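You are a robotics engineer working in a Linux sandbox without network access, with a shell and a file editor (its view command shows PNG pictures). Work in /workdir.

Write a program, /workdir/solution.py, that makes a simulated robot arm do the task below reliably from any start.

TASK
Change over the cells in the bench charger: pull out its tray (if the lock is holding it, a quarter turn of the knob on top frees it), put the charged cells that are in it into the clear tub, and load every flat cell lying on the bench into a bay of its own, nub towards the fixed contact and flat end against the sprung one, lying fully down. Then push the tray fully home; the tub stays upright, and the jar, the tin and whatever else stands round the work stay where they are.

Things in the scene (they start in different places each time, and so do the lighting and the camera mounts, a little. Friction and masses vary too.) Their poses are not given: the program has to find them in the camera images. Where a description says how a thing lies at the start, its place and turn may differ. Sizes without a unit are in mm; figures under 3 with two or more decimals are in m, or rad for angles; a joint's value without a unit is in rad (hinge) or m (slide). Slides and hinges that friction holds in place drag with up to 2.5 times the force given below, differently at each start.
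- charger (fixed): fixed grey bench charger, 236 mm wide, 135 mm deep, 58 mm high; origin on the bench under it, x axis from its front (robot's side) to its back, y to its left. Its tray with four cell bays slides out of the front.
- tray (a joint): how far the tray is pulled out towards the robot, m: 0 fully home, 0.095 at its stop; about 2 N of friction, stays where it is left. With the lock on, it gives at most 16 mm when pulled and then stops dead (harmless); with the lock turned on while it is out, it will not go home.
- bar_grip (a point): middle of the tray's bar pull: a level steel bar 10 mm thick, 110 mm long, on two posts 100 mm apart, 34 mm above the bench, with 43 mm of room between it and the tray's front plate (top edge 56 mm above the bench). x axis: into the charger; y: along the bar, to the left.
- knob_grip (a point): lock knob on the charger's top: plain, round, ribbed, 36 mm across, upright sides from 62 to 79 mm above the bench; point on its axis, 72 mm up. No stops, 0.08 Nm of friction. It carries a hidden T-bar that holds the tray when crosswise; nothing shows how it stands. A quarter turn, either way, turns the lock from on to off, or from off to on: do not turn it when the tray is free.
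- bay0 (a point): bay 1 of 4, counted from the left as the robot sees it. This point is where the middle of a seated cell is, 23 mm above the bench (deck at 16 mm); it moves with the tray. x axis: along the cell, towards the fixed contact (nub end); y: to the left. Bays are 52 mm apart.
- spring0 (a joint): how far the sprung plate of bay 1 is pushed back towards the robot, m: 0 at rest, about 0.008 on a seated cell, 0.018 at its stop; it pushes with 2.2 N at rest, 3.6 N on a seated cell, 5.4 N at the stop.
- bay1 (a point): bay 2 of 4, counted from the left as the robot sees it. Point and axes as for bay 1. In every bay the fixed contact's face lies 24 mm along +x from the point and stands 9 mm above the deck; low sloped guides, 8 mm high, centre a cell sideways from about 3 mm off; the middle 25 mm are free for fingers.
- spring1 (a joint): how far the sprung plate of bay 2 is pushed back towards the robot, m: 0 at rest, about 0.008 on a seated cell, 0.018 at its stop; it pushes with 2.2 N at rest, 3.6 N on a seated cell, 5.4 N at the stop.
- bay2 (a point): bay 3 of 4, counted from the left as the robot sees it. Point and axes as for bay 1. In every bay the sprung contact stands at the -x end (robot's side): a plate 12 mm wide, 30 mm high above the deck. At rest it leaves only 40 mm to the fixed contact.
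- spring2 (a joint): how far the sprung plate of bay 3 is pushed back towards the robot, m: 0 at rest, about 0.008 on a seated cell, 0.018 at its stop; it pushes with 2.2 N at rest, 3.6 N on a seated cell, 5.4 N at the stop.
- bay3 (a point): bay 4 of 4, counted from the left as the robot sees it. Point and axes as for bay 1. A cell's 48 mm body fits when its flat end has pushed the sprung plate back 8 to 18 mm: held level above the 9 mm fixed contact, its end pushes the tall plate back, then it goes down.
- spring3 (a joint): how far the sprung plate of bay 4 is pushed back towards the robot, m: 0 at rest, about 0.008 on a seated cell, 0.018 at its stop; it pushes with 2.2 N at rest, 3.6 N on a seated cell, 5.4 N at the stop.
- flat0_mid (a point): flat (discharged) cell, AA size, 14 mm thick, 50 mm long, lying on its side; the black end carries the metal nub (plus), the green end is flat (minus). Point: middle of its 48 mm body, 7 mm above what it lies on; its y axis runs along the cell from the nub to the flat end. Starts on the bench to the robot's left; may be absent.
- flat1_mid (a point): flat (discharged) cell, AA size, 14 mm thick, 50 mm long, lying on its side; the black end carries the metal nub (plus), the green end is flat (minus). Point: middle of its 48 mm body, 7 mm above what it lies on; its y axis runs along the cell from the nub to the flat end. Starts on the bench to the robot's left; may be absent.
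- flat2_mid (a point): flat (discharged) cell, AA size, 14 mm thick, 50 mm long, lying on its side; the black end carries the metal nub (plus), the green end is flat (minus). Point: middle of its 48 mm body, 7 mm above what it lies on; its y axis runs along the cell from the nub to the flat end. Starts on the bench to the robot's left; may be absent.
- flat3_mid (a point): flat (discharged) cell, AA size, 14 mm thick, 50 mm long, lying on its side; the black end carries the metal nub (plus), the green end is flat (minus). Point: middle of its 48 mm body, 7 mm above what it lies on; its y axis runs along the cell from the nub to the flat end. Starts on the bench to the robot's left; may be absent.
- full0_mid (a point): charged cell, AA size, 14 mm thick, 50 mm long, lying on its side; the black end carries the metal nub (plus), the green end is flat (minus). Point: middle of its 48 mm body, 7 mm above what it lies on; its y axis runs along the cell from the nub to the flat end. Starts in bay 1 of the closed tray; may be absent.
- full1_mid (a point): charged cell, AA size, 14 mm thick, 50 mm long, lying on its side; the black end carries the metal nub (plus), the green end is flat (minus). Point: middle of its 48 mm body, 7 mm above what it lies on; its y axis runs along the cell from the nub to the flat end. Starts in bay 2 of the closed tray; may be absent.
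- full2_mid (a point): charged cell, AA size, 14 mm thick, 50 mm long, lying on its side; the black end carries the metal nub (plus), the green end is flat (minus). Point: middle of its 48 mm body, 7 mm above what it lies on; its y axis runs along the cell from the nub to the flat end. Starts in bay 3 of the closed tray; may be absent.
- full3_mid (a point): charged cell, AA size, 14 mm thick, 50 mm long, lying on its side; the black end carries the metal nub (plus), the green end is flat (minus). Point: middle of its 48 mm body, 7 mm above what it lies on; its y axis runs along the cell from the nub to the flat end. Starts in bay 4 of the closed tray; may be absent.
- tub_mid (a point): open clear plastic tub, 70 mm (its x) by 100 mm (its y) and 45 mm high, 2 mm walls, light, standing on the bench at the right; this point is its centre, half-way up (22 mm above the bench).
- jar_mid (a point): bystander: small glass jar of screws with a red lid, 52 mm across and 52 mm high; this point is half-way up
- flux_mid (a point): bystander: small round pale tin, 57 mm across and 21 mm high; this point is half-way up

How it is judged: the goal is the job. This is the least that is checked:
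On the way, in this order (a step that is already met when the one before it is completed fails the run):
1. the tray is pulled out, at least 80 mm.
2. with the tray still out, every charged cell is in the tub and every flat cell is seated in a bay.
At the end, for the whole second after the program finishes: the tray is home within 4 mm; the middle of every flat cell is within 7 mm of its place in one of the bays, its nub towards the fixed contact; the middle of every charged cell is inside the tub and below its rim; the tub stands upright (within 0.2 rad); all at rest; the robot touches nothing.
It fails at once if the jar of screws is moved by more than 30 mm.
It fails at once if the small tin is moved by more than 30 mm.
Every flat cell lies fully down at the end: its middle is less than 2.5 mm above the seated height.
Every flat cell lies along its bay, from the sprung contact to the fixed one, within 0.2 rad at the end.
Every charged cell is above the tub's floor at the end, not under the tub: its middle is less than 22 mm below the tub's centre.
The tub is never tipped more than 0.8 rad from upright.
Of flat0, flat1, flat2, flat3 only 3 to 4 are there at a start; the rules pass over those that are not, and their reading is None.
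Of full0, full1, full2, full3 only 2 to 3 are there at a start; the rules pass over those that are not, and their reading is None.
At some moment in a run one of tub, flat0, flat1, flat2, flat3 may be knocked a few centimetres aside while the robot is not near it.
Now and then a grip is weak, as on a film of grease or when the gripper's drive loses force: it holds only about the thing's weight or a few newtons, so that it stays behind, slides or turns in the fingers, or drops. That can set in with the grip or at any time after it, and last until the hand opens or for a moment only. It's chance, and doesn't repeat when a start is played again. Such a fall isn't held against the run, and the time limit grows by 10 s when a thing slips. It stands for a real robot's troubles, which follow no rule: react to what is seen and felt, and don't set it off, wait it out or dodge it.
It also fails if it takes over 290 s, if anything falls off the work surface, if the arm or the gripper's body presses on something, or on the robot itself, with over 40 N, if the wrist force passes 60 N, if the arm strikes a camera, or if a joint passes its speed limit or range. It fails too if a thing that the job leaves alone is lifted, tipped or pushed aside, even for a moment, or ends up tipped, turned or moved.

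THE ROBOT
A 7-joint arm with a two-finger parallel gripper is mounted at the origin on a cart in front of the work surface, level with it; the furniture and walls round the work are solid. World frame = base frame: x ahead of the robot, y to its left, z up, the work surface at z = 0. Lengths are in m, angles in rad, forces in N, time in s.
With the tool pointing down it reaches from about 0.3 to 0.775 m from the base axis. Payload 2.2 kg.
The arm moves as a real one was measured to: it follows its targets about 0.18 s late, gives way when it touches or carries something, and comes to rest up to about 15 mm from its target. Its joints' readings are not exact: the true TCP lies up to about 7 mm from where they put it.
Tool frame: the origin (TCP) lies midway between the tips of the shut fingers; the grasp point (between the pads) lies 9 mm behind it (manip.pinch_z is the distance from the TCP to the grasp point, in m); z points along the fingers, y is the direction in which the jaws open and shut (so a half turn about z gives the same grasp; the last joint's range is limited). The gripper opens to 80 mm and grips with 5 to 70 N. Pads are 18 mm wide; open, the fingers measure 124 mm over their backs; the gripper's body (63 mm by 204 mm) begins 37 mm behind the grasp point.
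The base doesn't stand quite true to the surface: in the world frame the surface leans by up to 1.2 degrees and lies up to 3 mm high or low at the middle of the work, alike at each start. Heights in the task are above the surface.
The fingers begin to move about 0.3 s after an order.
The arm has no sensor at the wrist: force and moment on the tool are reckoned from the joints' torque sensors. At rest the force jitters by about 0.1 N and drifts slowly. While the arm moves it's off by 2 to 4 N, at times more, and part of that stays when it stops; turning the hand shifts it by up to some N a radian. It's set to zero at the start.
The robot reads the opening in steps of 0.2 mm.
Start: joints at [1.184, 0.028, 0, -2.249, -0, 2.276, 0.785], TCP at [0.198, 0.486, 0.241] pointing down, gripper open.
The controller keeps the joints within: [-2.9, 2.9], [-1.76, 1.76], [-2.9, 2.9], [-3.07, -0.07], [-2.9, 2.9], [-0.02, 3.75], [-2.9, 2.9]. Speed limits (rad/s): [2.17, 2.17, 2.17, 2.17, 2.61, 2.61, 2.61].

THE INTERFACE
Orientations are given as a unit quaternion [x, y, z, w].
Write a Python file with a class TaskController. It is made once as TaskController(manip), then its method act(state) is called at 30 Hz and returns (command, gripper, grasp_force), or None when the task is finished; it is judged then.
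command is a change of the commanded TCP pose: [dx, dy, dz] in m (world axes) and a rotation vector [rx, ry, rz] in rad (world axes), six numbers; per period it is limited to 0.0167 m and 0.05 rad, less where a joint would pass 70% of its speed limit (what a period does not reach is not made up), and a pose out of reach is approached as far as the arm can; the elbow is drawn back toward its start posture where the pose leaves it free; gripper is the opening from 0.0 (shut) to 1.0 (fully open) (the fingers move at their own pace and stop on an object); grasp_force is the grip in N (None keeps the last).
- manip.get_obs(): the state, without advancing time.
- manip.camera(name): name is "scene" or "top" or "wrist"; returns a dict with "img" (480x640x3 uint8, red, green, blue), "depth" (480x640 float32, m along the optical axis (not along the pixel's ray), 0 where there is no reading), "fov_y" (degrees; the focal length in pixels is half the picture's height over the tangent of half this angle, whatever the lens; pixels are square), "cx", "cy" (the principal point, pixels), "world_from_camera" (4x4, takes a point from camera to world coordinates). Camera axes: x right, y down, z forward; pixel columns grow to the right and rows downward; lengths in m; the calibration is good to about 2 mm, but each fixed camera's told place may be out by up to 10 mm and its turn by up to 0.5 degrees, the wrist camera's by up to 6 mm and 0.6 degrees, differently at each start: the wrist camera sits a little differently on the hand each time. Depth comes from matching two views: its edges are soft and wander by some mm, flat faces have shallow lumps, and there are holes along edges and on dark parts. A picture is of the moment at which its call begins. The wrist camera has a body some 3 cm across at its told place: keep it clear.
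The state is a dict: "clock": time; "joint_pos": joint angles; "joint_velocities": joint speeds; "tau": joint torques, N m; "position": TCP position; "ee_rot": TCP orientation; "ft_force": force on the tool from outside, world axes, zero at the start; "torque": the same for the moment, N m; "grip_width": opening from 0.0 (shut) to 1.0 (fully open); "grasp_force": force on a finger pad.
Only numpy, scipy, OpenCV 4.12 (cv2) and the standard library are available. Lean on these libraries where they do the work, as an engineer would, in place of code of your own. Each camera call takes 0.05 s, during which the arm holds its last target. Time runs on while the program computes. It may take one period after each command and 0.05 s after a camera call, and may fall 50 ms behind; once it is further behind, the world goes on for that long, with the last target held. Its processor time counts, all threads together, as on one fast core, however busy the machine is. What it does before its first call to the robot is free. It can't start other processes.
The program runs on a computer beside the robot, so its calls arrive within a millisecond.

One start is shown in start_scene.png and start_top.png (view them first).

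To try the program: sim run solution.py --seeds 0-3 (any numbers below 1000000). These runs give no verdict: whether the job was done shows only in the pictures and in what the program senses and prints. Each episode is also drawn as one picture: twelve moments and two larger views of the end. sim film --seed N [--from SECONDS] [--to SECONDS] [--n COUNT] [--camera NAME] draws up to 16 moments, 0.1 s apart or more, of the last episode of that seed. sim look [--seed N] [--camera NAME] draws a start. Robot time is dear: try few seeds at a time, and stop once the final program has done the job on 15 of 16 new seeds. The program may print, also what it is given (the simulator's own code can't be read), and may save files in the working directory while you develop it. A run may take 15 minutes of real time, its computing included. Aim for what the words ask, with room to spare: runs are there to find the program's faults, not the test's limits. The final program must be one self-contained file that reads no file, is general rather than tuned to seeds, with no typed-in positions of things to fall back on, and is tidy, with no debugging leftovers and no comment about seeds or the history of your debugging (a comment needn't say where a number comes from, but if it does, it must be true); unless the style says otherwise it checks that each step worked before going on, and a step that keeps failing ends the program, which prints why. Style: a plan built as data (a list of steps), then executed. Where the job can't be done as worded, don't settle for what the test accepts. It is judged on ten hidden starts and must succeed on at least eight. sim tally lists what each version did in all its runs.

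View /workdir/start_scene.png

View /workdir/start_top.png

```bash
cd /workdir; ls -la; sim --help; sim run --help; sim look --help; sim film --help; nproc; python3 -c "import matplotlib"
```

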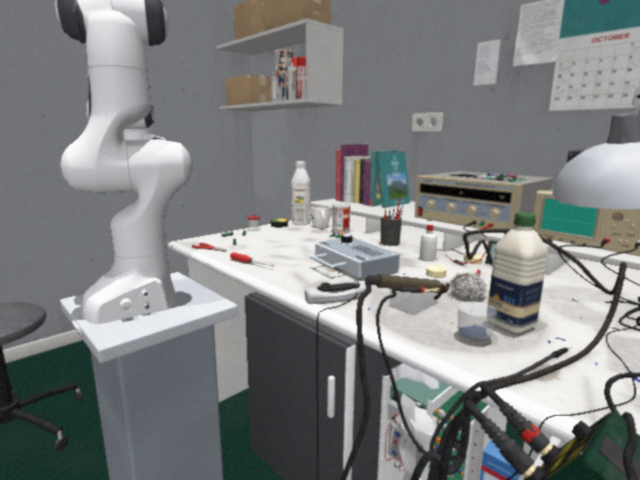

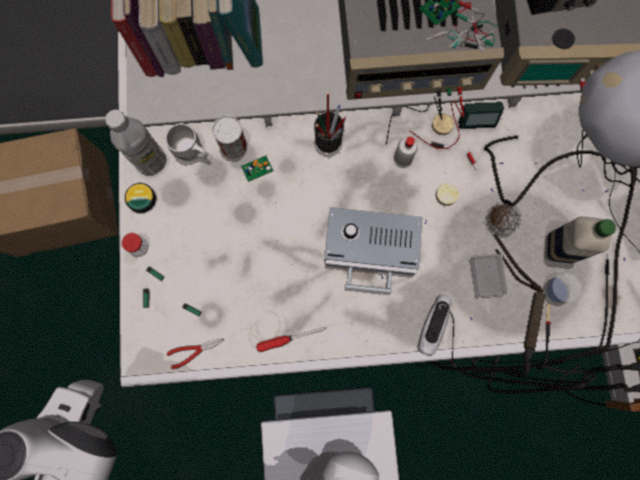

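```text
total 992
drwxr-xr-x  3 agent agent   4096 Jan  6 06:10 .
drwxr-xr-x 23 root  root    4096 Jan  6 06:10 ..
drwxr-xr-x  2 agent agent   4096 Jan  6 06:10 pics
-rw-r--r--  1 agent agent 470629 Jan  1  1970 start_scene.png
-rw-r--r--  1 agent agent 528811 Jan  1  1970 start_top.png
usage: sim [-h] {run,look,film,tally} ...

positional arguments:
  {run,look,film,tally}

options:
  -h, --help            show this help message and exit
usage: sim run [-h] [--seeds SEEDS] [--film] program

positional arguments:
  program

options:
  -h, --help     show this help message and exit
  --seeds SEEDS
  --film
usage: sim look [-h] [--seed SEED] [--camera CAMERA]

options:
  -h, --help       show this help message and exit
  --seed SEED
  --camera CAMERA
usage: sim film [-h] [--seed SEED] [--from START] [--to STOP] [--n N]
                [--camera CAMERA]

options:
  -h, --help       show this help message and exit
  --seed SEED
  --from START
  --to STOP
  --n N
  --camera CAMERA
4
Traceback (most recent call last):
  File "<string>", line 1, in <module>
    import matplotlib
ModuleNotFoundError: No module named 'matplotlib'
```

```bash
cd /workdir; mkdir -p d; cat > cap.py <<'E'
import numpy as np, pickle, time, os
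class TaskController:
    def __init__(s,m):
        s.m=m
    def act(s,st):
        print(st, s.m.pinch_z, [a for a in dir(s.m) if not a.startswith('__')])
        d={n:s.m.camera(n) for n in ('scene','top','wrist')}
        d['st']=st
        k=len([f for f in os.listdir('d') if f.startswith('s')])
        pickle.dump(d,open(f'd/s{k}.pkl','wb'))
        for n in ('scene','top','wrist'): print(n,{k:v for k,v in d[n].items() if k not in('img','depth')})
        return None
E
sim run cap.py --seeds 0-0; ls d pics; sim tally
```

```text
seed 0: ran (1.45 s)
  peaks (forces smoothed over 0.04 s; joint_speed as a share of its limit): {'wrist_N': 0.04, 'joint_speed': 0.0}
  printed:
    {'clock': 0.0, 'joint_pos': array([ 1.18389503e+00,  2.66770726e-02,  8.33720117e-05, -2.24793217e+00,
           -3.09568413e-08,  2.27616363e+00,  7.85409260e-01]), 'joint_velocities': array([-1.82716124e-03, -5.16295279e-04, -1.28545329e-03, -8.59386980e-06,
            6.56693632e-04,  2.24658500e-03,  4.57875125e-04]), 'tau': array([  0.097315  , -28.78372492,   0.15294141,  20.75173261,
             0.47610522,   2.22259804,   0.21984578]), 'position': array([0.19819686, 0.48656416, 0.24202275]), 'ee_rot': array([ 8.29835494e-01,  5.58007570e-01,  6.44321608e-04, -4.34599373e-04]), 'ft_force': array([0., 0., 0.]), 'torque': array([-0.00156379, -0.00101152, -0.00235219]), 'grasp_force': 0.0, 'grip_width': 1.0002484472049689} 0.0088 ['MotionError', 'camera', 'get_obs', 'pinch_z']
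    scene {'fov_y': 62.36819567679961, 'cx': 318.10496392627465, 'cy': 233.84144868649344, 'world_from_camera': array([[ 0.71851822, -0.18332582,  0.67091223, -0.31198504],
           [-0.69492222, -0.14964397,  0.70334188, -0.91531113],
           [-0.02854276, -0.97159576, -0.2349191 ,  0.3763822 ],
           [ 0.        ,  0.        ,  0.        ,  1.        ]])}
    top {'fov_y': 48.108164463452546, 'cx': 315.95891232612445, 'cy': 242.7278594135315, 'world_from_camera': array([[-2.79702587e-04, -9.80680680e-01,  1.95615248e-01,
             3.13063710e-01],
           [-9.99960692e-01, -1.45927647e-03, -8.74561594e-03,
             2.91273879e-02],
           [ 8.86211332e-03, -1.95610005e-01, -9.80641723e-01,
             1.36301338e+00],
           [ 0.00000000e+00,  0.00000000e+00,  0.00000000e+00,
             1.00000000e+00]])}
    wrist {'fov_y': 69.89369876133675, 'cx': 319.14208365842677, 'cy': 238.6602527839088, 'world_from_camera': array([[ 9.25953453e-01, -3.58285656e-01, -1.19338142e-01,
             2.37674789e-01],
           [-3.77637167e-01, -8.77990378e-01, -2.94148034e-01,
             5.43812697e-01],
           [ 6.11280650e-04,  3.17433906e-01, -9.48280202e-01,
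             3.33966705e-01],
           [ 0.00000000e+00,  0.00000000e+00,  0.00000000e+00,
             1.00000000e+00]])}
1 run
d:
s0.pkl

pics:
version 1, cap.py: 1 runs, on seeds 0; peak wrist force 0 N, highest fall 0 mm, largest shift of a thing to be left alone 0 mm
The program as it stands hasn't run.
```

```bash
cd /workdir; sim run cap.py --seeds 1-7 >/dev/null; cat > v.py <<'E'
import numpy as np,pickle,cv2,sys
def cloud(c):
    h,w=c['depth'].shape; f=h/2/np.tan(np.radians(c['fov_y'])/2)
    u,v=np.meshgrid(np.arange(w),np.arange(h)); z=c['depth']
    P=np.stack([(u-c['cx'])/f*z,(v-c['cy'])/f*z,z],-1)
    T=c['world_from_camera']; return P@T[:3,:3].T+T[:3,3]
def hm(c,lo=-.02,hi=.09):
    z=cloud(c)[...,2]; im=cv2.applyColorMap(np.uint8(np.clip((z-lo)/(hi-lo),0,1)*255),cv2.COLORMAP_TURBO); im[c['depth']==0]=0; return im
if __name__=='__main__':
    D=[pickle.load(open(f'd/s{k}.pkl','rb')) for k in range(8)]
    t=[d['top']['img'][80:420,:,::-1] for d in D]
    cv2.imwrite('a.png',np.vstack([np.hstack(t[i:i+2]) for i in range(0,8,2)]))
    d=D[0]
    cv2.imwrite('b.png',np.vstack([np.hstack([d[n]['img'][...,::-1],hm(d[n])]) for n in('top','wrist','scene')]))
E
python3 v.py
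```

View /workdir/a.png

View /workdir/b.png

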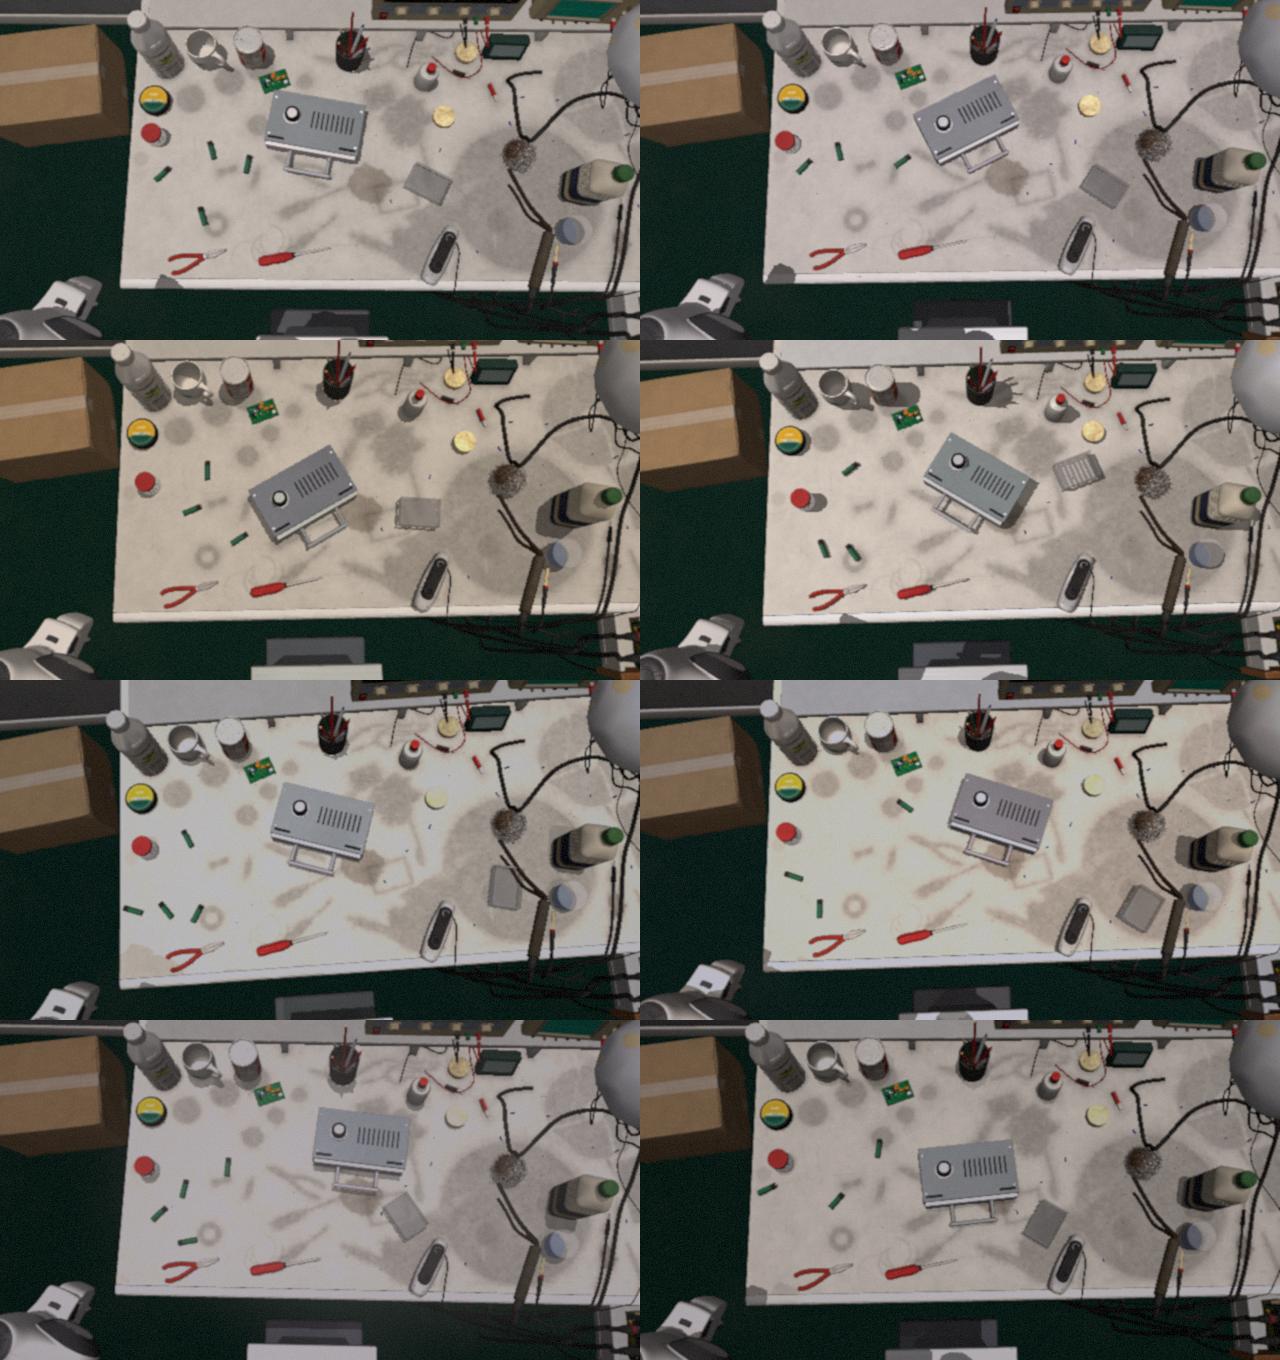

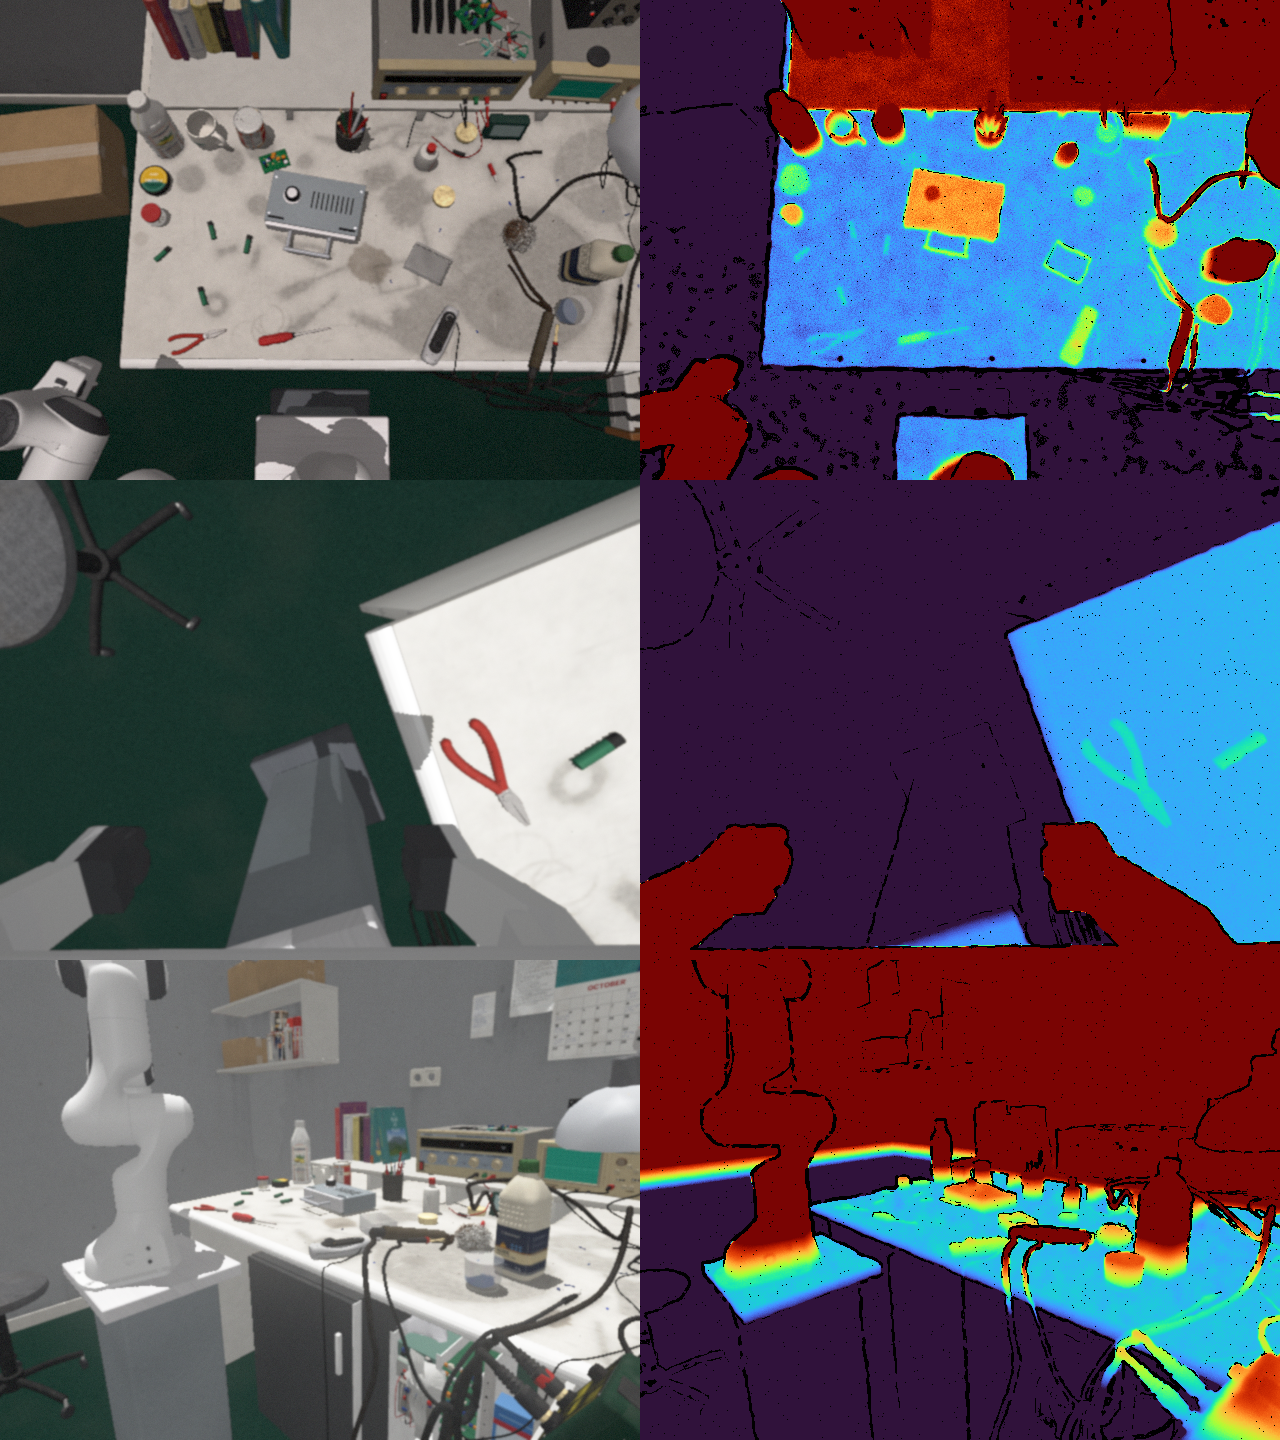

